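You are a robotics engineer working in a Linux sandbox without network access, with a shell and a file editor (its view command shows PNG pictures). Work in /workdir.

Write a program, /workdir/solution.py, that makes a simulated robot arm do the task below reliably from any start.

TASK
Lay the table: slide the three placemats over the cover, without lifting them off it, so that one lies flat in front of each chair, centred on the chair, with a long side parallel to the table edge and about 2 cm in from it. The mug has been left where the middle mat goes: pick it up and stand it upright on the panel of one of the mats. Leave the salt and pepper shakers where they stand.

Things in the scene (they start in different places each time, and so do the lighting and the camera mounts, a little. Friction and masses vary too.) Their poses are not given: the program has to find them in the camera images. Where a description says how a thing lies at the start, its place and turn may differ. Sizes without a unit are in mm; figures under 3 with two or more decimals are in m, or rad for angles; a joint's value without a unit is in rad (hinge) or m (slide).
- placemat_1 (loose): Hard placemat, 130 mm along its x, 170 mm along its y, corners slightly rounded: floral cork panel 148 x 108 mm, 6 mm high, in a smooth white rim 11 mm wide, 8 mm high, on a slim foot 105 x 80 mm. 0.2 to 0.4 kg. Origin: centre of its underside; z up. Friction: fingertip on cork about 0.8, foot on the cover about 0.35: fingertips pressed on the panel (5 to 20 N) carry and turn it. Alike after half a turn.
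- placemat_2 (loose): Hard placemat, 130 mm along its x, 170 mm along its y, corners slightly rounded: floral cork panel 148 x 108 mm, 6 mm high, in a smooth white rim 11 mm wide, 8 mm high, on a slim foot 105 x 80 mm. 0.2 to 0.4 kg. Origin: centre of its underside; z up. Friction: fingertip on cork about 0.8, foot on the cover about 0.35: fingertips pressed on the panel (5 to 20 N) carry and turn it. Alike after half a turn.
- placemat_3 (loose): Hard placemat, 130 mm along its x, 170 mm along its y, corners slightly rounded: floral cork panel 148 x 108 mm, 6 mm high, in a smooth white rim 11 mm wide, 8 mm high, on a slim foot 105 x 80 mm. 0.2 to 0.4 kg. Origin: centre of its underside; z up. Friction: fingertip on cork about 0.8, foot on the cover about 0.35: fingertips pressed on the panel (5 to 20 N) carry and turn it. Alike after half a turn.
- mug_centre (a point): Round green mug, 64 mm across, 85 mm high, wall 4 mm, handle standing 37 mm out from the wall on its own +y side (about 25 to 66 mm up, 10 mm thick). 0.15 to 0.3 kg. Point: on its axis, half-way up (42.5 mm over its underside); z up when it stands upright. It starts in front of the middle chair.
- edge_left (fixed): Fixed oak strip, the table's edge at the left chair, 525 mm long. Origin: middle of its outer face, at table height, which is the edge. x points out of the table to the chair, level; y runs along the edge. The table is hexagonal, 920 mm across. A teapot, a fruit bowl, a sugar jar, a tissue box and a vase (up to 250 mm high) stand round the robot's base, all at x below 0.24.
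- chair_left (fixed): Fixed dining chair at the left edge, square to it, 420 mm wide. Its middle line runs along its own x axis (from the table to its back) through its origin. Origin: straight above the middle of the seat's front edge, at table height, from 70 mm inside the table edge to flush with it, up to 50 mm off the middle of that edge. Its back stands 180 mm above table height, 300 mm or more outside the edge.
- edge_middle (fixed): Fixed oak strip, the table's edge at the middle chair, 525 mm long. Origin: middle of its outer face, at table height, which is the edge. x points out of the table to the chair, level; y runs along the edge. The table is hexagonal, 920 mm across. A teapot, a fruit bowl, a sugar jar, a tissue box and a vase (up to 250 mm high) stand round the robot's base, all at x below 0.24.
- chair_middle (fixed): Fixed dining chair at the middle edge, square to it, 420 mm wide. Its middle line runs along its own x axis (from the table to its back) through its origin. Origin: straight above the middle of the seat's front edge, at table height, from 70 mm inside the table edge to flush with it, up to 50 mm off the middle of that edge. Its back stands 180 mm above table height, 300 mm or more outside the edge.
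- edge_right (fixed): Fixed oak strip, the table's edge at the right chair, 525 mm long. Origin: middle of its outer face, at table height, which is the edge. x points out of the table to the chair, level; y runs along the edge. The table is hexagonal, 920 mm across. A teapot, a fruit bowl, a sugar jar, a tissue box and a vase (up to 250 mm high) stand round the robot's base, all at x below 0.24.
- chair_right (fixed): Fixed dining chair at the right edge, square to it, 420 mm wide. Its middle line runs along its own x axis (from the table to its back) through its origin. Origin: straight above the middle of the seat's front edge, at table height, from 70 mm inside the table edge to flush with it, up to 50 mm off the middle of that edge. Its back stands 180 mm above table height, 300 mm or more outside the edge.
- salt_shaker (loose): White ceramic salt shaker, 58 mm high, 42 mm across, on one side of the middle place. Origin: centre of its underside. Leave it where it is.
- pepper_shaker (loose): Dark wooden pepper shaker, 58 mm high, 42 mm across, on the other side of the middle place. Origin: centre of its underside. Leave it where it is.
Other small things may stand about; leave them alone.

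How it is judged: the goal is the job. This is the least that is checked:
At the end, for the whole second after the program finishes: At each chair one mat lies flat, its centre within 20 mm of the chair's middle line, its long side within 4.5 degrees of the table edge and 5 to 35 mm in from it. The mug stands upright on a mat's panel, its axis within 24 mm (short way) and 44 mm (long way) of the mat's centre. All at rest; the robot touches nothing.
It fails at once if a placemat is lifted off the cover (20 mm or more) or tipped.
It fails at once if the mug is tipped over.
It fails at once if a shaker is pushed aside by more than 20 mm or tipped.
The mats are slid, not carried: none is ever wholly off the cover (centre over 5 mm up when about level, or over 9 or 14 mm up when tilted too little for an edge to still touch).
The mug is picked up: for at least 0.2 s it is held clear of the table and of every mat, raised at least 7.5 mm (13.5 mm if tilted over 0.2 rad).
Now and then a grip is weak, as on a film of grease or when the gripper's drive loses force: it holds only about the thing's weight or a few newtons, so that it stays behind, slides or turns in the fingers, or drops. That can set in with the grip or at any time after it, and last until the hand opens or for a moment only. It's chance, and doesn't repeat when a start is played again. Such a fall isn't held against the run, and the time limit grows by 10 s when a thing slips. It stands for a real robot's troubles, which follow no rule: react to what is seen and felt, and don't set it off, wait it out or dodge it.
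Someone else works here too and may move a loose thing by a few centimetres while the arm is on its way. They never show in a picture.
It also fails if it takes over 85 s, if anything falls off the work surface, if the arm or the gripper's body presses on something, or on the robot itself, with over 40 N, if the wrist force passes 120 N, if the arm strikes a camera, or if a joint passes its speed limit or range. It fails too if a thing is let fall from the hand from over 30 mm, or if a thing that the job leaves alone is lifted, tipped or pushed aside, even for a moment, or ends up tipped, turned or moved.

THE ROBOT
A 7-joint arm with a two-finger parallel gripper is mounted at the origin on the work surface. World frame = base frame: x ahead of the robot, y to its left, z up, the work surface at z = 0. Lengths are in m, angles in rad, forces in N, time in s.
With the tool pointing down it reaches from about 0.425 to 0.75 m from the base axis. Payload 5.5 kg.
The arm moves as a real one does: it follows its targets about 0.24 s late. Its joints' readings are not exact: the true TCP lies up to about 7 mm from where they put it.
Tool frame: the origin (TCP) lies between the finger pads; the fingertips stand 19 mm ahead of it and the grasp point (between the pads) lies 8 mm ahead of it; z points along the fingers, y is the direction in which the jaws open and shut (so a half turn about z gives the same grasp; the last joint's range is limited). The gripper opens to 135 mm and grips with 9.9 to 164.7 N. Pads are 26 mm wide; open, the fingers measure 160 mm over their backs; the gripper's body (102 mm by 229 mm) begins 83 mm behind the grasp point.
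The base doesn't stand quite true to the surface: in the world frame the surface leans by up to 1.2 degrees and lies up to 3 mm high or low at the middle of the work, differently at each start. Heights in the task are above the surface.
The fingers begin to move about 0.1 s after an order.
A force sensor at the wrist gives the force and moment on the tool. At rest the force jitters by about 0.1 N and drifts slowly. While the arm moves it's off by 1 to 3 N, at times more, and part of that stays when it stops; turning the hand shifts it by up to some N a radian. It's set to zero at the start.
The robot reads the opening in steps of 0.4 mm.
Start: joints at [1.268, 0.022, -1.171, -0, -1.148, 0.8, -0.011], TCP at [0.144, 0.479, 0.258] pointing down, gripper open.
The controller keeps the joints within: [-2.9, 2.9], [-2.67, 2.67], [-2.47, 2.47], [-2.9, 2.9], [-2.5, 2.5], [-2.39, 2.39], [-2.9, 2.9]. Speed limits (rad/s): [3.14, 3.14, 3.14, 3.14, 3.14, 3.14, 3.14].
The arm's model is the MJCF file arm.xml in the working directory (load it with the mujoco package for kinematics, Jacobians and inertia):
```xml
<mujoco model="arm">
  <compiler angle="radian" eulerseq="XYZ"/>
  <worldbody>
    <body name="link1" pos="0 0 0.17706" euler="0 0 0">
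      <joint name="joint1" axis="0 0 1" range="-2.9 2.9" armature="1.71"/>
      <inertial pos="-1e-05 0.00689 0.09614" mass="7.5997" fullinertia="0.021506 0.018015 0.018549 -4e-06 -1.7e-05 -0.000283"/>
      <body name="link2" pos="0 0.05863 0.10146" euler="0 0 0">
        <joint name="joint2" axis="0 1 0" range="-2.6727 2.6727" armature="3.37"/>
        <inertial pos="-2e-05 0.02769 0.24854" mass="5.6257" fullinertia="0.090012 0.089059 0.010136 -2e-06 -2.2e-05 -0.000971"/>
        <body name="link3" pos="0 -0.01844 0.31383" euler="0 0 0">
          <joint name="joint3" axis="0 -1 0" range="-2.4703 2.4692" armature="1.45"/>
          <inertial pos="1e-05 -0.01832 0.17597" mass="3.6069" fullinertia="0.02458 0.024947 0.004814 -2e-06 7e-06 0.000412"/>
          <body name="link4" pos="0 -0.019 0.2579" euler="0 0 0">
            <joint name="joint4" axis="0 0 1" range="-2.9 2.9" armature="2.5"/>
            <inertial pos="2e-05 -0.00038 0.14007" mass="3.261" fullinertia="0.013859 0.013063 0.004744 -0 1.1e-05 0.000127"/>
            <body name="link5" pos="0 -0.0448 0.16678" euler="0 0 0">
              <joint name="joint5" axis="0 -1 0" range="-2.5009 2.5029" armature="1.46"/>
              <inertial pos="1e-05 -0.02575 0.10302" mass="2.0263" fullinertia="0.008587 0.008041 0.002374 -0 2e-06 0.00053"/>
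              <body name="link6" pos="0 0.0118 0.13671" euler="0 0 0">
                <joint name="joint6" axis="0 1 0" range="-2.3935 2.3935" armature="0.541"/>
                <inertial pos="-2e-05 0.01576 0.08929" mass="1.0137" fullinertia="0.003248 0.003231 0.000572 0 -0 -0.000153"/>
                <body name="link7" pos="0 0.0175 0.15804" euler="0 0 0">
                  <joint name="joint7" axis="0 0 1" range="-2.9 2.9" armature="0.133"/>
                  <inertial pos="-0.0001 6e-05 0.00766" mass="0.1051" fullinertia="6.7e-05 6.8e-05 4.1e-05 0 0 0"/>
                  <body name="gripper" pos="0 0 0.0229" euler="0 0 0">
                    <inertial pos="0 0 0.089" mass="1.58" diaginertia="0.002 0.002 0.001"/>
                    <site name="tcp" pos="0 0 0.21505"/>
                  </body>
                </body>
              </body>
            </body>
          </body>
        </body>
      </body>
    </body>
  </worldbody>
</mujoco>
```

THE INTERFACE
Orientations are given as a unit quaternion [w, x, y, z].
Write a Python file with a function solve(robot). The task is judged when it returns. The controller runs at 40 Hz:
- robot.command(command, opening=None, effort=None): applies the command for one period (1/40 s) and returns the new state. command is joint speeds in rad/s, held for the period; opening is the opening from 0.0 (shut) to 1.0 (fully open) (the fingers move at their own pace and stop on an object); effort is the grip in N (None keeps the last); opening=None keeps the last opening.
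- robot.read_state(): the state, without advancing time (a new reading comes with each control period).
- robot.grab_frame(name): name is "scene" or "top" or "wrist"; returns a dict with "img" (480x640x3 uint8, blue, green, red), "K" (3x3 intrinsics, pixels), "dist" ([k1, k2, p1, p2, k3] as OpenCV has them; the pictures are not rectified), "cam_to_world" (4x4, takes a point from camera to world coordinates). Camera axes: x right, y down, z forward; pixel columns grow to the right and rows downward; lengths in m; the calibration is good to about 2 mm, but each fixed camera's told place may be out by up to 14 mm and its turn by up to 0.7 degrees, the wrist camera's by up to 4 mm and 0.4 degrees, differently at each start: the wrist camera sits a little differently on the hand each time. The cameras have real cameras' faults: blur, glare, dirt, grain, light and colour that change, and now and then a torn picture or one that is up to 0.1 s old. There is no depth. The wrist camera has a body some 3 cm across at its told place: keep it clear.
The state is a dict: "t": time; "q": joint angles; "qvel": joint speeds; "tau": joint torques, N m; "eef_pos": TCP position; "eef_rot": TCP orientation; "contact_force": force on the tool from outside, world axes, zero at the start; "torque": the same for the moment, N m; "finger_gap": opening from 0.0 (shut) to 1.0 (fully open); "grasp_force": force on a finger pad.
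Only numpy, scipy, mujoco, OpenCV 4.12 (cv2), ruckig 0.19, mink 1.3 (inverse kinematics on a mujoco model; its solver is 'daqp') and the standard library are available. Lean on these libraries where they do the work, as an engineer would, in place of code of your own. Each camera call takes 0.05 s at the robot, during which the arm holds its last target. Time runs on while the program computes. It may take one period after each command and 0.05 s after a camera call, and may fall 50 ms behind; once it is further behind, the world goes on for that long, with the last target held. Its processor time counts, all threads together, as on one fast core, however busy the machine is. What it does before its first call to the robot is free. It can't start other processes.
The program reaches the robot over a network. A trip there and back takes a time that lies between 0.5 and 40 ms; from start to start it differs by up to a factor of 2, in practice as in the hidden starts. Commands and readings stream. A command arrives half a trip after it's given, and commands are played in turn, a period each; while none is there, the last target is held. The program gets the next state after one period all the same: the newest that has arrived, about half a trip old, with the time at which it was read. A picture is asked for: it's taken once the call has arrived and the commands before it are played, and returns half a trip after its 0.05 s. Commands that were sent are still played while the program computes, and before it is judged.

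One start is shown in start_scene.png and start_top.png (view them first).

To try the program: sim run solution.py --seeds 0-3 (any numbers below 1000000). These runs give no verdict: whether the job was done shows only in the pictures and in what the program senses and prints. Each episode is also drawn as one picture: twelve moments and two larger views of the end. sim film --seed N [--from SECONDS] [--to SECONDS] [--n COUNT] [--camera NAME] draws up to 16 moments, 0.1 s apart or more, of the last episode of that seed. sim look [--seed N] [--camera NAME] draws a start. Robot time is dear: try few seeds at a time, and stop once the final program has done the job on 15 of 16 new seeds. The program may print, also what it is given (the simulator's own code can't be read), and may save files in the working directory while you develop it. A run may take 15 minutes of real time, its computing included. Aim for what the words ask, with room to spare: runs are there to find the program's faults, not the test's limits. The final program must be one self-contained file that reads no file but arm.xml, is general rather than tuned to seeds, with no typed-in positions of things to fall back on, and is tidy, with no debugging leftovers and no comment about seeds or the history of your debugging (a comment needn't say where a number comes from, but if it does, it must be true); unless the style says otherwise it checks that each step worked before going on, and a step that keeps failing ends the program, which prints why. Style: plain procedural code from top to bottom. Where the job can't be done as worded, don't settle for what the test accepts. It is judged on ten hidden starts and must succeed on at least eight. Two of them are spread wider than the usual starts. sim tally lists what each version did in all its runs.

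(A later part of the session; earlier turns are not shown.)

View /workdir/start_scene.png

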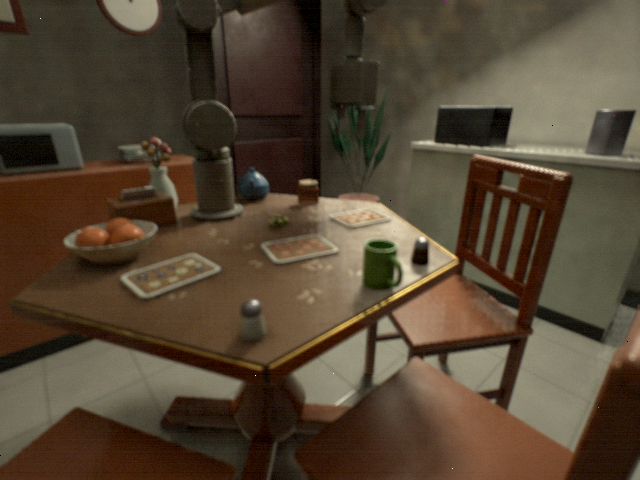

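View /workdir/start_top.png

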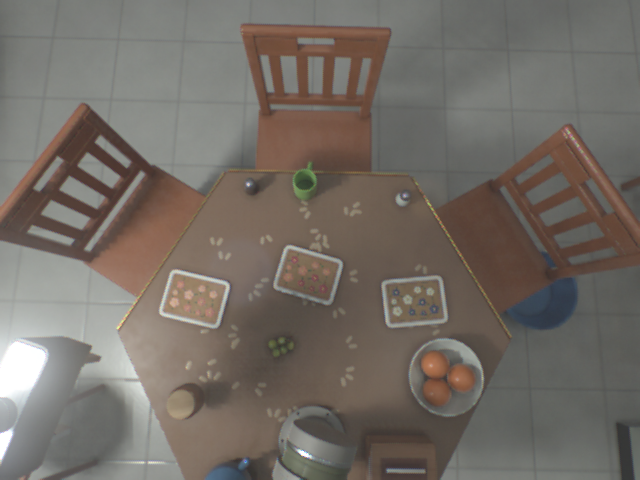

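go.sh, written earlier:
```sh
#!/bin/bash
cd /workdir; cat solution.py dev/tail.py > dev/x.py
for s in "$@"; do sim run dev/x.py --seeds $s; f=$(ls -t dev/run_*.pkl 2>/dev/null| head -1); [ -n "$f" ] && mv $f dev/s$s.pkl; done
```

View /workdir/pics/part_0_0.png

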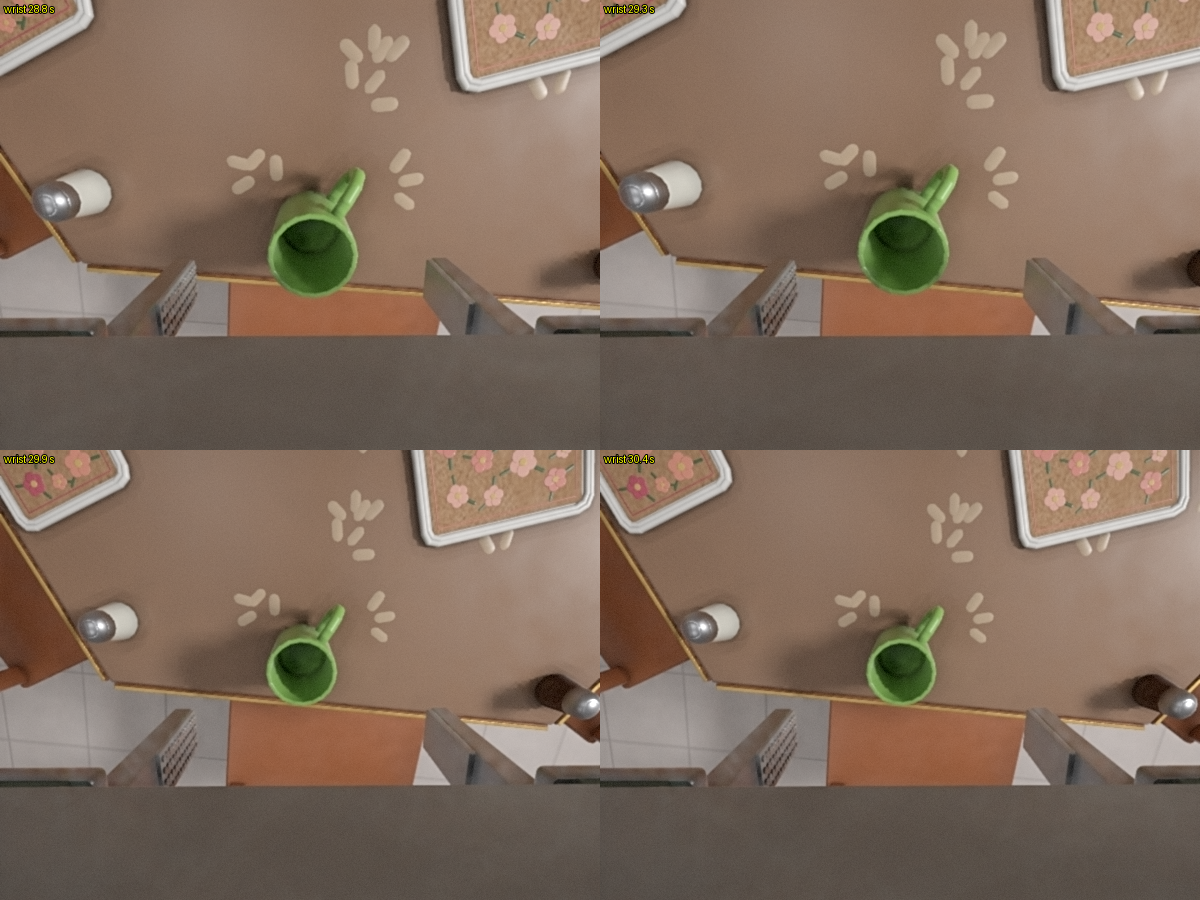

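```bash
cd /workdir; python - <<'E'
s=open('solution.py').read()
def rep(a,b):
    global s
    assert s.count(a)==1,a
    s=s.replace(a,b)
rep("""    inside = np.percentile(green[np.linalg.norm(points - centre, axis=-1) < 0.03], 40)
    level = 0.5 * np.median(green[seen]) + 0.5 * min(inside, np.median(green[seen]) + 0.6)
""","""    background = np.median(green[seen])
    level = background + np.clip(0.3 * (core[peak] - background), 0.11, 0.17)
""")
rep("centre, points, green, seen = points[peak], points[window]","points, green, seen = points[window]")
rep("JOINT_PLAY = 0.0032","JOINT_PLAY = 0.0035")
rep("PRESS_FORCE, PRESS_OPENING = 14.0, 0.092","PRESS_FORCE, PRESS_OPENING, PRESS_SKEW = 15.0, 0.102, np.radians(33)")
rep("""    waited = 0
    for pose in [*timed(path, 0.085, 0.55), *[path[-1]] * 14]:
""","""    poses, waited = timed(path, 0.085, 0.55), 0
    # A pause just after setting off lets the joints take up their friction together.
    for pose in [*poses[:4], *[poses[:4][-1]] * 6, *poses[4:], *[path[-1]] * 14]:
""")
a=s.index("def approach_mat"); b=s.index("# ---------------------------------------------------------------- moving the mug")
s=s[:a]+'''def approach_mat(arm, scene, index, yaw):
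    """Bring the fingertips to just above a mat's panel. Returns the mat as the wrist camera sees it, or None."""
    pose = scene.mats[index] + scene.offsets[index]
    skew = yaw - pose[2]
    move(arm, [*pose[:2], HOVER_HEIGHT, yaw], opening=PRESS_OPENING / FULL_OPENING, effort=GRIP_FORCE)
    for _ in range(4):
        settle(arm)
        found = find_mats(picture(arm, "wrist", 2), pose[:2] - 0.07, pose[:2] + 0.07, 1, scene.floors[index], 0.5)
        if not found:
            continue
        mat = found[0]
        pose, yaw = mat.pose, yaw + wrap(mat.pose[2] + skew - yaw, np.pi)
        if np.linalg.norm(pose[:2] - arm.pose[:2]) > 0.015:
            move(arm, [*pose[:2], HOVER_HEIGHT, yaw])
            continue
        move(arm, [*pose[:2], mat.floor + RIM_TOP + FINGERTIP + 0.006, yaw], speed=0.35)
        settle(arm)
        close = fit_mat(picture(arm, "wrist", 1), pose, mat.floor, 0.35)
        if close and np.all(np.abs(mat_error(close.pose, pose)) < [0.005, 0.005, 0.06]):
            return mat
        rise(arm, HOVER_HEIGHT)
    return None


def slide_mat(arm, scene, index):
    """Slide a mat towards its place. Returns what went wrong, or None."""
    # For a wide turn the fingers stand diagonally, near the rim, which stops the mat from lagging behind.
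    start, goal = plan_slide(scene, index)[0][[0, -1]]
    wide = abs(goal[2] - start[2]) > 0.15 and mug_host(scene) != index
    mat = approach_mat(arm, scene, index, start[2] + wide * np.sign(goal[2] - start[2]) * PRESS_SKEW)
    if mat is None:
        return "the wrist camera did not find the mat"

    # A small difference between the two cameras is their error here; a large one means the mat was moved.
    difference = np.append(mat.pose[:2] - scene.mats[index][:2], wrap(mat.pose[2] - scene.mats[index][2], np.pi))
    if np.linalg.norm(difference[:2]) < 0.014 and abs(difference[2]) < 0.04:
        scene.offsets[index, :2] = difference[:2]
    scene.mats[index] = mat.pose - scene.offsets[index]
    path = plan_slide(scene, index)[0] + scene.offsets[index]
    goal = path[-1].copy()
    path[:, 2] += arm.pose[3] - path[0, 2]

    press = touch_panel(arm, mat.floor)
    if press is None or not level_hand(arm, press):
        return "the fingers did not bear on the panel"
    # Levelling has shifted the fingertips, and the mat with them.
    touched = arm.state["eef_pos"]
    path[:, :2] -= np.linspace(0, 1, len(path))[:, None] * (touched[:2] - arm.pose[:2])
    fingers = box([0.013, PRESS_OPENING / 2 + FINGER_THICKNESS])
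    for _ in range(4):
        if not drag(arm, press, path):
            return "the fingers lost the panel"
        tcp = arm.state["eef_pos"]
        scene.floors[index] = tcp[2] - FINGERTIP - PANEL_TOP
        held = find_mats(picture(arm, "wrist", 2), tcp[:2] - 0.025, tcp[:2] + 0.025, 1, mat.floor + tcp[2] - touched[2], 0.35)
        if not held:
            return "the mat was lost from under the fingers"
        pose = held[0].pose
        scene.mats[index] = pose - scene.offsets[index]
        left = np.append(goal[:2] - pose[:2], wrap(goal[2] - pose[2], np.pi))
        on_rim = np.abs(local(placed(fingers, [*tcp[:2], arm.pose[3]]), pose)) > MAT_HALF - 0.004
        if on_rim.any() or (np.linalg.norm(left[:2]) < 0.004 and abs(left[2]) < np.radians(1.2)):
            break
        left[:2] += (turn(left[2]) - np.eye(2)) @ (tcp[:2] - pose[:2])
        path = np.linspace(arm.pose[[0, 1, 3]], arm.pose[[0, 1, 3]] + left, 2)
    return None


'''+s[b:]
rep("""    press = SimpleNamespace(zero=zero, sense=arm.sense, tilt=np.zeros(7), lift=0.0008, force=0.0, balance=0.0)
    press.floor = arm.state["eef_pos"][2] - FINGERTIP - PANEL_TOP
    return press
""","""    return SimpleNamespace(zero=zero, sense=arm.sense, tilt=np.zeros(7), lift=0.0008, force=0.0, balance=0.0)
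""")
rep("inspected, troubles = False, 0","inspected, tries = False, Counter()")
rep("from types import","from collections import Counter\nfrom types import")
rep("""        action, index = job
""","""        action, index = job
        tries[job] += 1
        if tries[job] > 3:
            raise Failure(f"{action.__name__} ({PLACES[index]}) has been tried three times without success")
""")
rep("""            troubles += 1
            if troubles > 4:
                raise Failure(f"too many failed attempts; the last time {trouble}")
""","")
open('solution.py','w').write(s)
s=open('dev/tail.py').read()
rep("lambda r,arm,sc,i: r and","lambda r,arm,sc,i,y: r and")
rep("lambda r,*a: r and f'{r.floor*1000:.1f}'","lambda r,arm,f: '%.1f'%(arm.state['eef_pos'][2]*1000-25)")
rep("_solve=solve","""_hm=held_mug
def held_mug(arm,level=None):
    r=_hm(arm,level)
    if level is None: _R['ref']=r[0]
    else: print('   [%.1f] xor %.3f area %d grasp %.0f'%(_now(),(r[0]^_R['ref']).sum()/max(1,_R['ref'].sum()),r[0].sum(),arm.state['grasp_force']))
    return r
_solve=solve""")
open('dev/tail.py','w').write(s)
E
dev/go.sh 0; python dev/show.py 0
```

```text
seed 0: ran (78.52 s, 1.13 s of it while the program computed)
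  peaks (forces smoothed over 0.04 s; joint_speed as a share of its limit): {'wrist_N': 29.53, 'joint_speed': 0.75}
  printed:
       [0.0] find_mug [670.9 -46.3 150. ]
       [2.6] survey shift [-14.4   1.9]
       [6.1] approach_mat diff [ 4.7 -2.7  1.1] floor -3.6
       [7.3] touch_panel -2.1
       [12.5] drag True [  73.  -127.2  -79.9]
       [13.7] drag True [ 7.8 -3.3 -4.1]
       [13.7] slide_mat err [-0.1 -0.8  0.1]
    14.6 s: slide_mat (right): done
       [16.6] find_mug None
       [17.8] find_mug [660.4 -46.6 160. ]
       [20.4] set_jaws 62.2
       [21.4] xor 0.028 area 404 grasp 40
       [21.8] xor 0.018 area 400 grasp 40
       [22.1] xor 0.010 area 393 grasp 40
       [22.5] xor 0.015 area 399 grasp 40
       [22.9] xor 0.035 area 393 grasp 40
       [23.2] xor 0.071 area 395 grasp 40
       [23.6] xor 0.114 area 400 grasp 40
       [23.9] xor 0.172 area 395 grasp 40
       [23.9] xor 0.167 area 401 grasp 40
       [23.9] xor 0.165 area 394 grasp 40
       [23.9] xor 0.175 area 400 grasp 40
       [26.7] set_jaws 101.9
    27.3 s: move_mug (right): the mug slipped in the jaws
       [29.8] find_mug [ 498.8 -259.8  125. ]
       [29.8] inspect [ -26.3   69.2  -84.3 -193.2   91.9   18.7   -2.1    0.9   -1.3]
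       [33.6] approach_mat diff [ 2.9 -8.3  1.1] floor 1.0
       [34.9] touch_panel 0.9
       [38.9] drag True [189.7 -94.9 -19.7]
       [40.1] drag True [ 4.9 -3.1 -3.7]
       [40.1] slide_mat err [ 0.4 -1.  -0. ]
    41.0 s: slide_mat (middle): done
       [44.0] approach_mat diff [  2.3 -11.    0.9] floor 5.1
       [45.6] touch_panel 2.9
       [49.7] drag True [ 71.9 -14.1  83.4]
       [50.8] drag True [ 4.7 -2.9  0.1]
       [50.8] slide_mat err [0.4 0.2 0. ]
    51.6 s: slide_mat (left): done
       [53.8] find_mug [ 506.4 -266.6  130. ]
       [56.1] set_jaws 62.2
       [57.1] xor 0.013 area 538 grasp 40
       [57.5] xor 0.301 area 581 grasp 40
       [57.5] xor 0.303 area 578 grasp 40
       [57.5] xor 0.301 area 577 grasp 40
       [57.5] xor 0.305 area 573 grasp 40
       [60.3] set_jaws 101.9
    60.9 s: move_mug (right): the mug slipped in the jaws
       [63.5] find_mug [ 495.  -267.2  125. ]
       [63.5] inspect [ 1.2 -5.  -0.8  0.4 -4.1 -1.3 -2.3  0.7 -1.4]
       [66.4] find_mug [ 501.6 -274.   130. ]
       [68.6] set_jaws 62.2
       [69.6] xor 0.025 area 521 grasp 40
       [70.0] xor 0.044 area 513 grasp 40
       [70.3] xor 0.028 area 527 grasp 40
       [70.7] xor 0.038 area 522 grasp 40
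       [71.1] xor 0.055 area 529 grasp 40
       [73.5] set_jaws 109.8
    74.1 s: move_mug (right): done
       [76.8] find_mug [ 451.3 -314.8  115. ]
       [76.8] inspect [ 1.2 -5.  -0.8  0.4 -4.1 -1.3 -2.2  0.6 -1.4]
    left mat: 19 mm from the edge, -5 mm off the chair's line, -0.8 degrees
    middle mat: 20 mm from the edge, -4 mm off the chair's line, -1.3 degrees
    right mat: 22 mm from the edge, +1 mm off the chair's line, -1.4 degrees
    The table is laid; the mug is 5 mm from the middle of the right mat.
seed 0 drawn, picture: /workdir/pics/film_21_0.png
1 run
```

View /workdir/dev/m.png

View /workdir/dev/p.png

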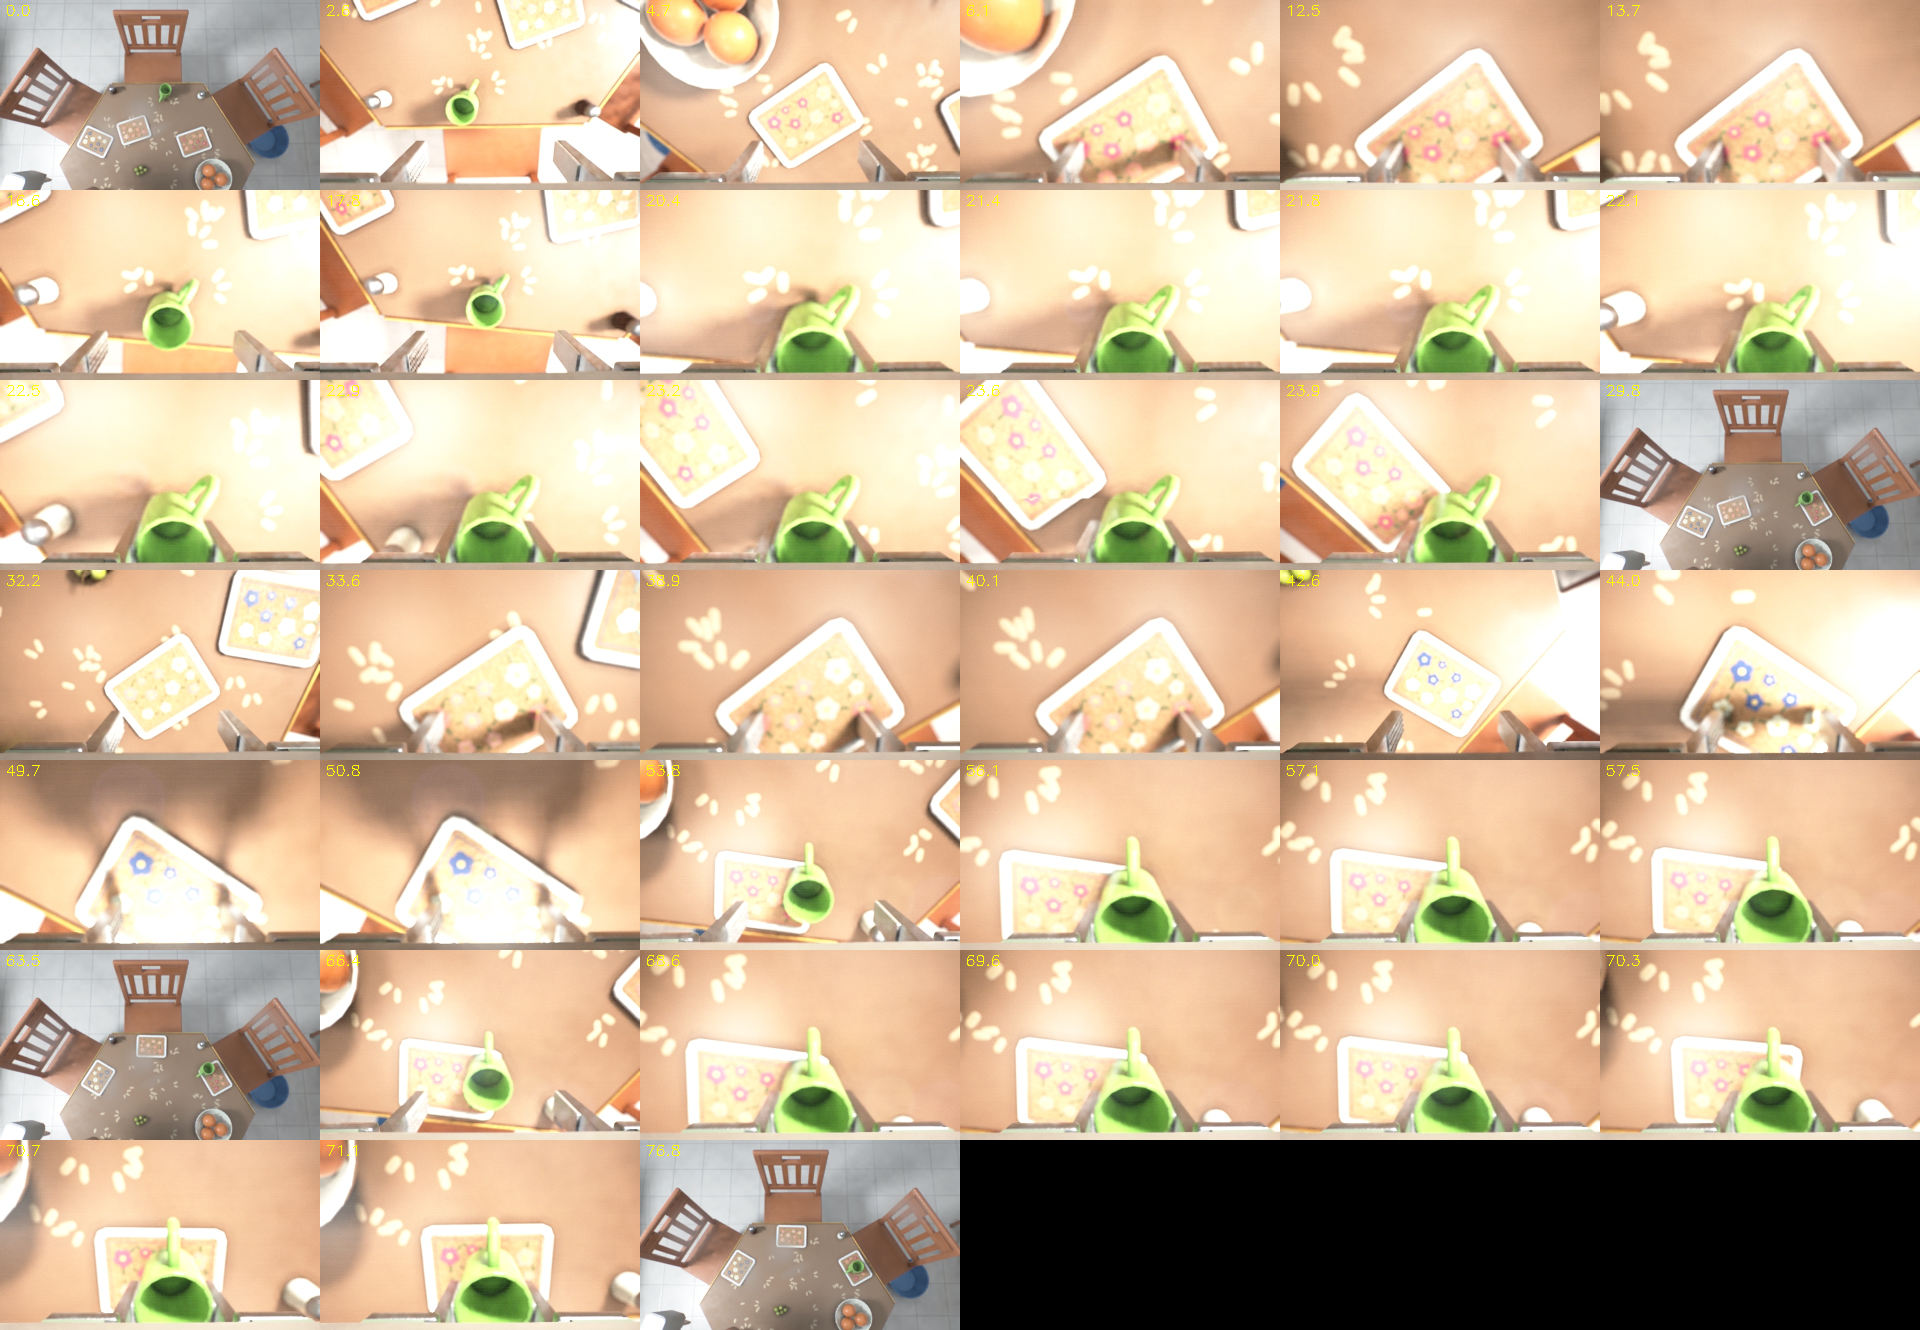

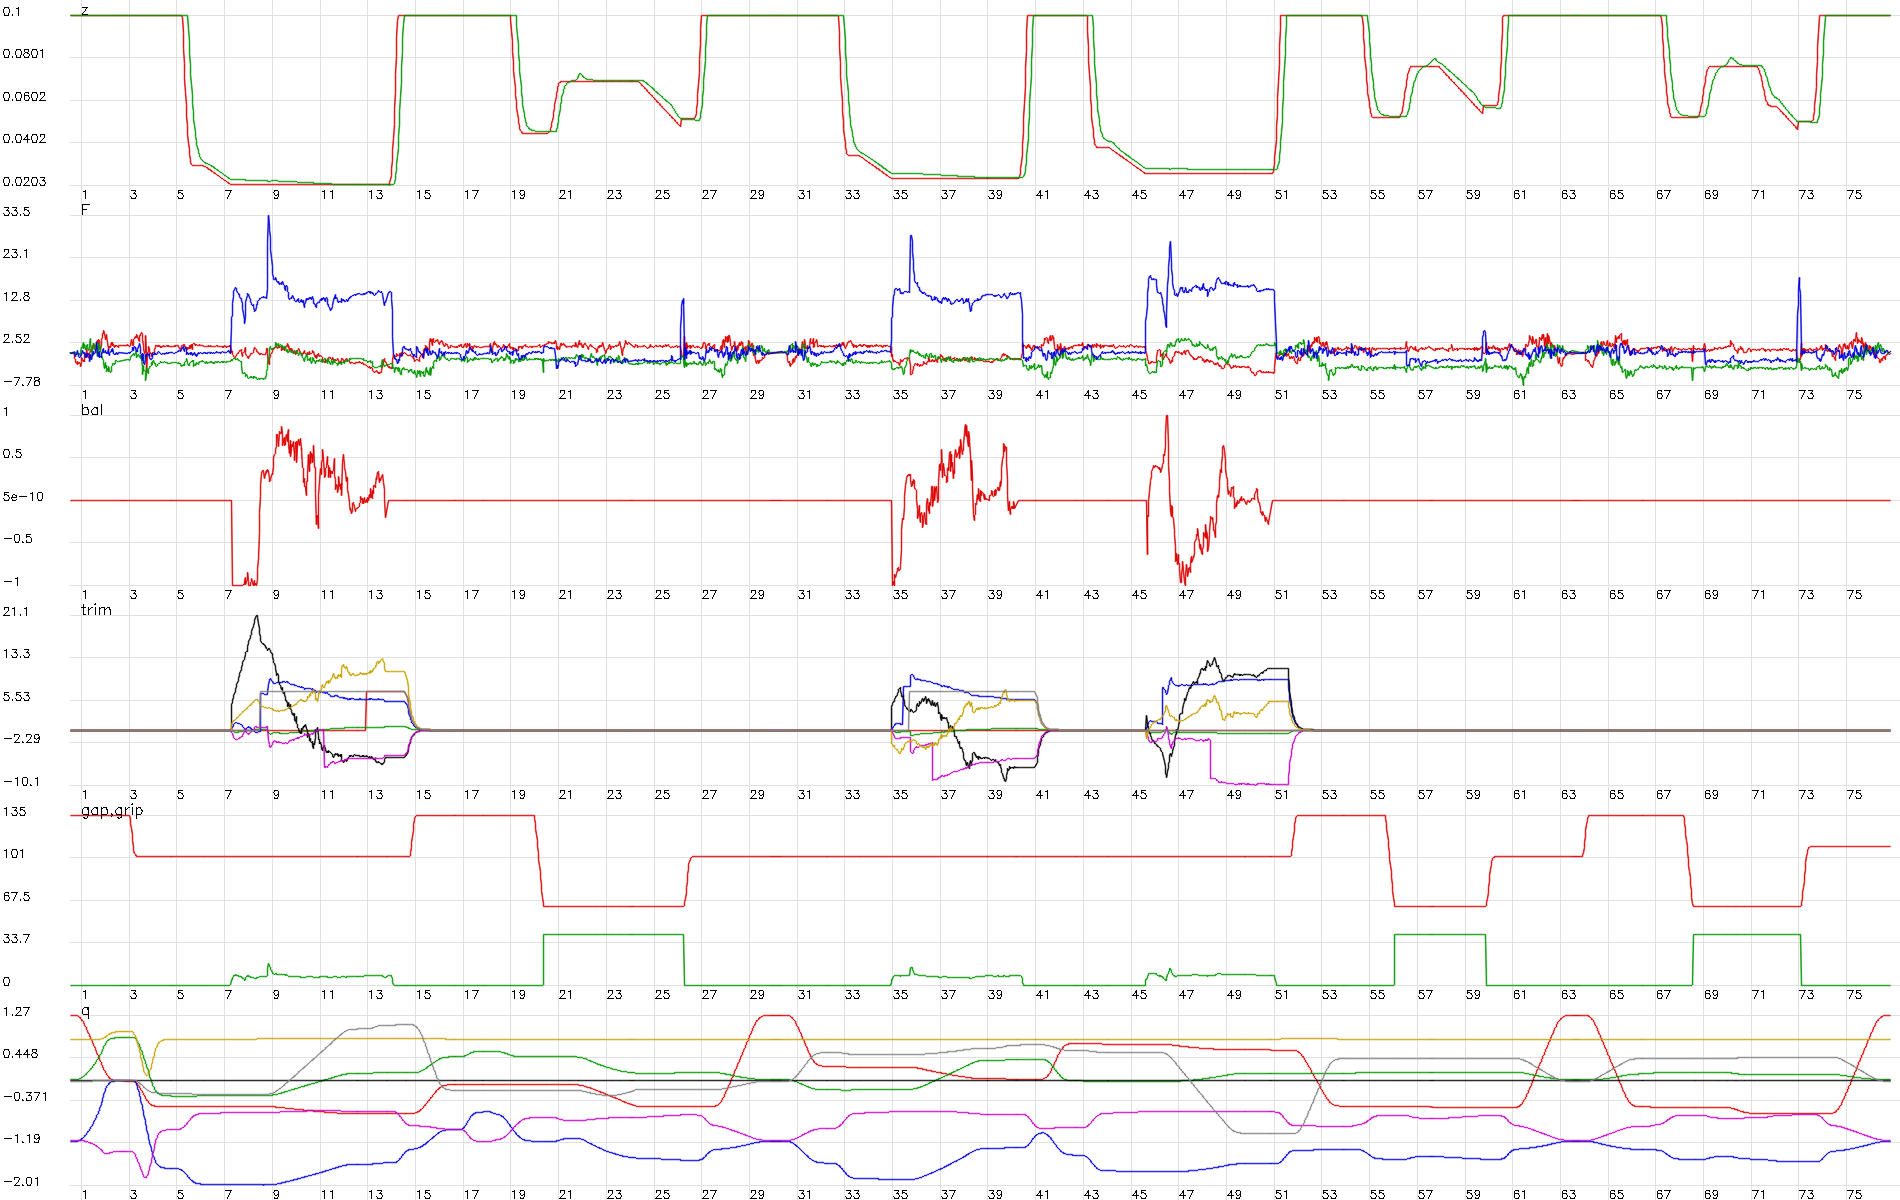

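```bash
cd /workdir; cat > dev/ed.py <<'E'
class Ed:
    def __init__(s,f): s.f=f; s.s=open(f).read()
    def rep(s,a,b):
        assert s.s.count(a)==1,(s.s.count(a),a)
        s.s=s.s.replace(a,b)
    def between(s,a,b,new):
        i=s.s.index(a); j=s.s.index(b,i); s.s=s.s[:i]+new+s.s[j:]
    def save(s): open(s.f,'w').write(s.s)
E
python - <<'E'
import sys; sys.path.insert(0,'dev'); from ed import Ed
e=Ed('solution.py'); rep=e.rep
rep("MUG_RADIUS, MUG_HEIGHT, HANDLE_REACH = 0.032, 0.085, 0.069","MUG_RADIUS, MUG_HEIGHT, MUG_WALL, HANDLE_REACH = 0.032, 0.085, 0.004, 0.069")
rep("def yellowness(","def brightness(colours):\n    return np.log(colours.mean(-1) + 10)\n\n\ndef yellowness(")
rep("def fit_line(frame, pose, z, model, feature, width, reaches):","def fit_line(frame, pose, z, model, feature, width, reaches, free_scale=True):")
rep("    band = round(width * 1000) | 1\n","    band = round(width * 1000) | 1\n    stiffness = np.array([0.02, 0.02, 0.02, 0.02 if free_scale else 2.0])\n")
rep("0.02 * (p - guess)","stiffness * (p - guess)")
e.between("def fit_mat(","def mug_outline",'''def fit_mat(frame, guess, floor, share, free_scale):
    """The mat near guess, if at least this share of its rim shows.

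    Gives its pose as shown on the given floor, and its pose and floor going by its apparent size.
    """
    z = floor + RIM_TOP
    pose, scale, agree = fit_line(frame, guess, z, RIM_STATIONS, whiteness, RIM_WIDTH, (14, 5), free_scale)
    if agree.mean() < share or abs(scale - 1) > 0.08:
        return None
    x, y, top = true_place(frame, pose[:2], z, scale)
    return SimpleNamespace(shown=pose, pose=np.array([x, y, pose[2]]), floor=top - RIM_TOP)


def find_mats(frame, low, high, count, floor, share, free_scale=True):
    """Up to count mats with their centres between low and high, best first."""
    points = grid(low - 0.11, high + 0.11, 0.004)
    score, yaw = match_line(frame, points, floor + RIM_TOP, whiteness, RIM_LINE, np.radians(np.arange(-90, 90, 5)))
    score[np.any((points < low) | (points > high), -1)] = -1
    mats = []
    for _ in range(count + 1):
        best = np.unravel_index(score.argmax(), score.shape)
        mat = fit_mat(frame, [*points[best], yaw[best]], floor, share, free_scale)
        mats += [mat] if mat else []
        if len(mats) == count or score[best] < 0:
            break
        score[np.linalg.norm(points - points[best], axis=-1) < (0.12 if mat else 0.02)] = -1
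    return mats


''')
rep("TABLE_LINE =","RIM_STATIONS = stations(RIM_LINE, 14, 0.014)\nTABLE_LINE =")
e.between("    background = np.median(green[seen])","def find_clutter",'''    background = np.median(green[seen])
    green = (green - background) / np.clip(0.3 * (core[peak] - background), 0.11, 0.17)
    parts = cv2.findContours(np.uint8((green > 1) & seen), cv2.RETR_EXTERNAL, cv2.CHAIN_APPROX_SIMPLE)[0]
    if not parts:
        return None

    # The green patch gives a first place, and the bright ring of the mug's lip a better one.
    body = cv2.drawContours(np.zeros(green.shape, np.uint8), [max(parts, key=cv2.contourArea)], 0, 1, -1)
    body = cv2.morphologyEx(body, cv2.MORPH_OPEN, disc(25)) > 0
    if not body.any():
        return None
    centre, heights = points[body].mean(0), (floor, floor + MUG_HEIGHT)
    for _ in range(4):
        model = mug_outline(frame, points, z, centre + MUG_RADIUS * CIRCLE, heights) & seen
        if not model.any():
            return None
        centre = centre + points[body].mean(0) - points[model].mean(0)
    lip = (MUG_RADIUS - MUG_WALL / 2) * CIRCLE, CIRCLE
    ring, _, agree = fit_line(frame, [*centre, 0], heights[1], lip, brightness, MUG_WALL, (14, 8, 4), False)
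    if agree.mean() > 0.55:
        centre = ring[:2]
    model = mug_outline(frame, points, z, centre + MUG_RADIUS * CIRCLE, heights) & seen
    if (body & model).sum() < (0.45 if agree.mean() > 0.55 else 0.72) * (body | model).sum():
        return None

    votes = np.where(cv2.dilate(np.uint8(model), disc(5)) | ~seen, 0, np.clip(green, 0, 1.5) - 0.5)
    heights = floor + np.array([0.025, 0.066])
    yaw = max(np.radians(np.arange(-180, 180, 5)),
              key=lambda a: votes[mug_outline(frame, points, z, placed(HANDLE, [*centre, a]), heights)].sum())
    return np.array([*centre, yaw])


''')
rep('''    model = mujoco.MjModel.from_xml_path("arm.xml")
''','''    model = mujoco.MjModel.from_xml_path("arm.xml")
    model.joint("joint3").range[1] = -0.35  # the elbow stays bent; joint 6 gives the last of the reach
''')
rep("SURVEY_HEIGHT, HOVER_HEIGHT = 0.30","SURVEY_HEIGHT, HOVER_HEIGHT = 0.28")
rep('close = fit_mat(picture(arm, "wrist", 1), pose, mat.floor, 0.35)','close = fit_mat(picture(arm, "wrist", 2), pose, mat.floor, 0.3, False)')
rep('''        held = find_mats(picture(arm, "wrist", 2), tcp[:2] - 0.025, tcp[:2] + 0.025, 1, mat.floor + tcp[2] - touched[2], 0.35)
''','''        floor = mat.floor + tcp[2] - touched[2]
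        held = find_mats(picture(arm, "wrist", 2), tcp[:2] - 0.025, tcp[:2] + 0.025, 1, floor, 0.3, False)
''')
e.between("    # A small difference between","    scene.mats[index] = mat.pose -",'''    # A difference between the two cameras that is small, or is seen twice, is their error here.
    # Any other means that the mat has been moved.
    difference = np.append(mat.pose[:2] - scene.mats[index][:2], wrap(mat.pose[2] - scene.mats[index][2], np.pi))
    if min(np.linalg.norm((difference - known) * [1, 1, 0.3]) for known in (0, scene.differences[index])) < 0.015:
        scene.offsets[index] = difference
    scene.differences[index] = difference
''')
rep("scene.offsets, scene.floors, scene.deadline = np.zeros((3, 3)), np.zeros(3), TIME_LIMIT","scene.offsets, scene.differences, scene.floors = np.zeros((3, 3)), np.zeros((3, 3)), np.zeros(3)\n    scene.deadline = TIME_LIMIT")
e.between("def held_mug","def set_mug_down",'''def lip_picture(arm, grip):
    """The near side of the held mug's lip, as edges on a map that travels with the hand."""
    frame = picture(arm, "wrist", 1)
    grip.camera = frame["cam_to_world"] if grip.camera is None else grip.camera
    colours = sample(dict(frame, cam_to_world=grip.camera), grip.points, grip.lip_height)[0]
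    return np.maximum(-cv2.Sobel(blur(brightness(colours), 2), -1, 1, 0), 0)


def note_grip(arm, gap, floor):
    """Remember how the mug sits in the jaws."""
    points = placed(grid((-0.05, -0.024), (-0.006, 0.024), LIP_STEP), arm.pose[[0, 1, 3]])
    grip = SimpleNamespace(gap=gap, points=points, lip_height=floor + MUG_HEIGHT, camera=None)
    grip.lip = np.median([lip_picture(arm, grip) for _ in range(3)], 0)
    return grip


def lip_shift(arm, grip):
    """How far the lip has moved across the wrist camera's view since the mug was gripped."""
    reach = 20
    match = cv2.matchTemplate(lip_picture(arm, grip), grip.lip[4:-4, reach:-12], cv2.TM_CCOEFF_NORMED)
    _, best, _, (column, _) = cv2.minMaxLoc(match)
    return abs(column - reach) * LIP_STEP if best > 0.4 else np.inf


def has_slipped(arm, grip):
    """Whether the mug has left the jaws, or has sunk or turned in them by two pictures running."""
    gap = arm.state["finger_gap"] * FULL_OPENING
    return abs(gap - grip.gap) > 0.004 or all(lip_shift(arm, grip) > 0.0022 for _ in range(2))


''')
rep("MARGIN, MAP_STEP = 0.022, 0.002","MARGIN, MAP_STEP, LIP_STEP = 0.022, 0.002, 0.0005")
rep("gripped = *held_mug(arm), gap","grip = note_grip(arm, gap, floor)")
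e.s=e.s.replace("mug_has_slipped(arm, gripped)","has_slipped(arm, grip)")
e.between("def top_picture","def look_from_above",'''def corrected(frame, correction):
    """A top picture with its camera moved by a pose, so that it agrees with the arm."""
    motion = np.eye(4)
    motion[:2, :2], motion[:2, 3] = turn(correction[2]), correction[:2]
    return dict(frame, cam_to_world=motion @ frame["cam_to_world"])


def update_mats(scene, frame, share):
    """Take the mats' poses from a top picture, as far as it shows them. Says whether it showed all three."""
    found = np.array([mat.shown for mat in find_mats(frame, WORK_AREA[0] + 0.08, WORK_AREA[1] - 0.08, 3, 0.0, share)])
    if len(found):
        old, new = linear_sum_assignment(np.sum((scene.mats[:, None, :2] - found[:, :2]) ** 2, -1))
        scene.mats[old] = found[new]
    return len(found) == 3


def update_mug(scene, frame):
    """Take the mug's pose from a top picture. Says whether it was there."""
    mug = find_mug(frame, WORK_AREA[0] + [0.1, 0], WORK_AREA[1], 0.0)
    scene.mug = scene.mug if mug is None else mug
    return mug is not None


''')
rep("if update_things(scene, frame, 0.6):","if update_mats(scene, frame, 0.6) and update_mug(scene, frame):")
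rep("Returns the frame and the shift from top camera to arm","Returns the frame and the top camera's correction")
rep('''                return frame, true_place(frame, seen.mean(0), 0.0, scale)[:2] - wanted.mean(0)
''','''                angle = bearing(seen[0] - seen[1]) - bearing(wanted[0] - wanted[1])
                middle = true_place(frame, seen.mean(0), 0.0, scale)[:2]
                return frame, np.array([*(middle - turn(angle) @ wanted.mean(0)), angle])
''')
e.between("    wrist, scene.shift =","    scene.points = grid",'''    wrist, scene.correction = look_from_wrist(arm, scene)
    top = corrected(top, scene.correction)
    for poses in (scene.edges, scene.goals, scene.mats, scene.mug):
        poses[..., :2] = placed(poses[..., :2], scene.correction)
        poses[..., 2] += scene.correction[2]
''')
e.between("    if not any(update_things","def in_place",'''    for _ in range(3):
        frame = corrected(picture(arm, "top", 4), scene.correction)
        if update_mats(scene, frame, 0.6) and update_mug(scene, frame):
            return
    raise Failure("the top camera no longer shows three mats and an upright mug")


''')
rep('''        if trouble:
            inspect(arm, scene)
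''','''        if trouble:
            inspect(arm, scene)
        else:
            update_mats(scene, corrected(picture(arm, "top", 3), scene.correction), 0.9)
''')
e.save()
e=Ed('dev/tail.py')
e.between("_hm=held_mug","_solve=solve","_wrap('lip_shift',lambda r,arm,g: '%.1f grasp %.0f'%(r*1000,arm.state['grasp_force']) if r>.001 else None)\n")
e.rep("shift {r.shift*1000}","corr {r.correction*_k}")
e.save()
E
cat > dev/t5.py <<'E'
import pickle,sys
sys.path.insert(0,'.')
import solution as S
from solution import *
np.set_printoptions(precision=1,suppress=True,linewidth=200); k=np.array([1000,1000,57.3])
fl=S.fit_line
def fl2(*a):
    r=fl(*a)
    if a[4] is brightness: print('   blob',np.array(a[1])*k,'ring',r[0]*k,r[2].mean())
    return r
S.fit_line=fl2
D=pickle.load(open('dev/s0.pkl','rb')); L=D['log']
def arm_at(t):
    fs=[dict(f,img=cv2.imdecode(f['img'],1)) for tt,n,f in D['frames'] if abs(tt-t)<.06]; it=iter(fs*9)
    return SimpleNamespace(robot=SimpleNamespace(grab_frame=lambda n: next(it)),pose=L[np.argmin(abs(L[:,0]-t)),1:5])
for t in (2.6,16.6,17.8,53.8,66.4):
    a=arm_at(t); m=find_mug(picture(a,'wrist',2),a.pose[:2]-.16,a.pose[:2]+.16,0.0); print(t,None if m is None else m*k)
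for ts in ((20.4,21.4,21.8,22.1,22.5,22.9,23.2,23.6,23.9),(56.1,57.1,57.5),(68.6,69.6,70,70.3,70.7,71.1)):
    a=arm_at(ts[0]); g=note_grip(a,0,a.pose[2]-.047); print([round(1000*lip_shift(arm_at(t),g),1) for t in ts])
cv2.imwrite('dev/r.png',cv2.resize(g.lip/g.lip.max()*255,None,fx=5,fy=5))
for i in range(16):
    d=pickle.load(open(f'dev/c{i}.pkl','rb')); it=iter(d['top']*9)
    a=SimpleNamespace(robot=SimpleNamespace(grab_frame=lambda n: next(it)))
    print(i,find_mug(picture(a,'top',4),WORK_AREA[0]+[.1,0],WORK_AREA[1],0.0)*k)
# kinematic reach
class R:
    def read_state(s): return {'q':np.array([1.268,.022,-1.171,0,-1.148,.8,-.011])}
    def command(s,v,**k): s.m=max(getattr(s,'m',0),abs(v).max()); return {}
r=R(); arm=connect(r)
for p in ([.64,0,.28,0],[.35,-.25,.16,.5],[.35,-.25,.02,.5],[.35,-.25,.16,.5],[.72,-.1,.14,1.6],[.72,-.1,.22,1.6],[.72,-.1,.047,1.6],[.72,-.1,.14,1.6],[.3,.4,.16,-.9],[.65,0,.02,0],arm.home):
    r.m=0; move(arm,p); [step(arm,arm.pose) for _ in range(3)]; print(p,(arm.ik.get_transform_frame_to_world('tcp','site').translation()-p[:3])*1000,np.degrees(arm.ik.q),round(r.m,2))
E
python dev/t5.py
```

```text
   blob [660.7 -49.3   0. ] ring [658.5 -48.7   0. ] 1.0
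2.6 [658.5 -48.7 150. ]
   blob [664.8 -45.7   0. ] ring [657.7 -46.6   0. ] 1.0
16.6 [657.7 -46.6 155. ]
   blob [659.1 -46.9   0. ] ring [657.6 -47.5  -0. ] 0.96875
17.8 [657.6 -47.5 155. ]
   blob [ 507.8 -268.1    0. ] ring [ 503.7 -263.     0. ] 0.96875
53.8 [ 503.7 -263.   130. ]
   blob [ 502.4 -274.4    0. ] ring [ 499.1 -270.4   -0. ] 0.90625
66.4 [ 499.1 -270.4  125. ]
[0.0, 0.0, 0.0, 0.0, 0.0, 0.0, 0.0, 0.0, 0.0]
[0.0, 0.0, 5.0]
[0.0, 0.0, 0.0, 0.0, 0.0, 0.0]
   blob [670.3 -46.2   0. ] ring [669.6 -46.5  -0. ] 1.0
0 [669.6 -46.5 150. ]
   blob [572.5 -33.7   0. ] ring [572.1 -32.6   0. ] 1.0
1 [572.1 -32.6 -85. ]
   blob [ 600.2 -113.8    0. ] ring [ 597.5 -112.4    0. ] 1.0
2 [ 597.5 -112.4    0. ]
   blob [ 600.4 -115.9    0. ] ring [ 600.1 -114.8    0. ] 1.0
3 [ 600.1 -114.8 -180. ]
   blob [584.4 -71.    0. ] ring [583.1 -70.5   0. ] 1.0
4 [583.1 -70.5 -30. ]
   blob [681.1 -54.4   0. ] ring [680.6 -54.9  -0. ] 1.0
5 [680.6 -54.9 115. ]
   blob [641.7 -58.6   0. ] ring [641.  -55.6   0. ] 1.0
6 [ 641.   -55.6 -100. ]
   blob [581.8 -52.4   0. ] ring [580.8 -51.7   0. ] 0.96875
7 [580.8 -51.7 115. ]
   blob [568.9  69.7   0. ] ring [566.9  70.2   0. ] 1.0
8 [566.9  70.2 -95. ]
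   blob [667.9  90.8   0. ] ring [666.9  91.4   0. ] 1.0
9 [ 666.9   91.4 -125. ]
   blob [620.8 -48.4   0. ] ring [619.  -47.3  -0. ] 1.0
10 [619.  -47.3 140. ]
   blob [660.6 -75.    0. ] ring [657.8 -73.8  -0. ] 1.0
11 [657.8 -73.8 -50. ]
   blob [643.8  39.1   0. ] ring [642.2  38.2  -0. ] 1.0
12 [642.2  38.2  30. ]
   blob [653.2 -47.6   0. ] ring [650.7 -48.4  -0. ] 1.0
13 [650.7 -48.4  80. ]
   blob [656.4  10.6   0. ] ring [654.9  11.2  -0. ] 1.0
14 [654.9  11.2 170. ]
   blob [589.6   0.2   0. ] ring [588.5   0.   -0. ] 1.0
15 [588.5   0.  170. ]
[0.64, 0, 0.28, 0] [-0.  0. -0.] [ -0.5  36.2 -20.1   0.  -75.8  47.9  -0.5] 1.1
[0.35, -0.25, 0.16, 0.5] [ 0. -0.  0.] [-36.3 -16.  -96.4   0.  -53.8  45.8 -64.9] 2.4
[0.35, -0.25, 0.02, 0.5] [ 0. -0.  0.] [ -36.3  -16.1 -115.4    0.   -34.8   45.8  -64.9] 0.9
[0.35, -0.25, 0.16, 0.5] [-0.  0. -0.] [-36.3 -16.  -96.4  -0.  -53.8  45.8 -64.9] 0.9
[0.72, -0.1, 0.14, 1.6] [-0.  0. -0.] [  -8.4   46.1  -25.3   -0.   -62.7   45.8 -100. ] 2.14
[0.72, -0.1, 0.22, 1.6] [-0.  0. -0.] [  -8.4   44.9  -20.1    0.   -53.2   61.8 -100. ] 1.14
[0.72, -0.1, 0.047, 1.6] [ 0. -0.  0.] [  -8.4   40.7  -46.3    0.   -47.1   45.8 -100. ] 2.32
[0.72, -0.1, 0.14, 1.6] [-0.  0. -0.] [  -8.4   46.1  -25.3   -0.   -62.7   45.8 -100. ] 1.14
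[0.3, 0.4, 0.16, -0.9] [-0.1 -0.1 -0.1] [  52.5   -6.9 -109.6   -0.    38.5  115.8  104. ] 2.4
[0.65, 0, 0.02, 0] [-0. -0. -0.] [ -0.5  24.6 -72.6  -0.  -37.   45.8  -0.5] 2.4
[0.1 0.5 0.3 1.3] [-0. -0. -0.] [ 72.7   1.3 -67.   -0.  -65.8  45.8  -0.6] 1.1
[ WARN:0@0.607] global loadsave.cpp:1063 imwrite_ Unsupported depth image for selected encoder is fallbacked to CV_8U.
```

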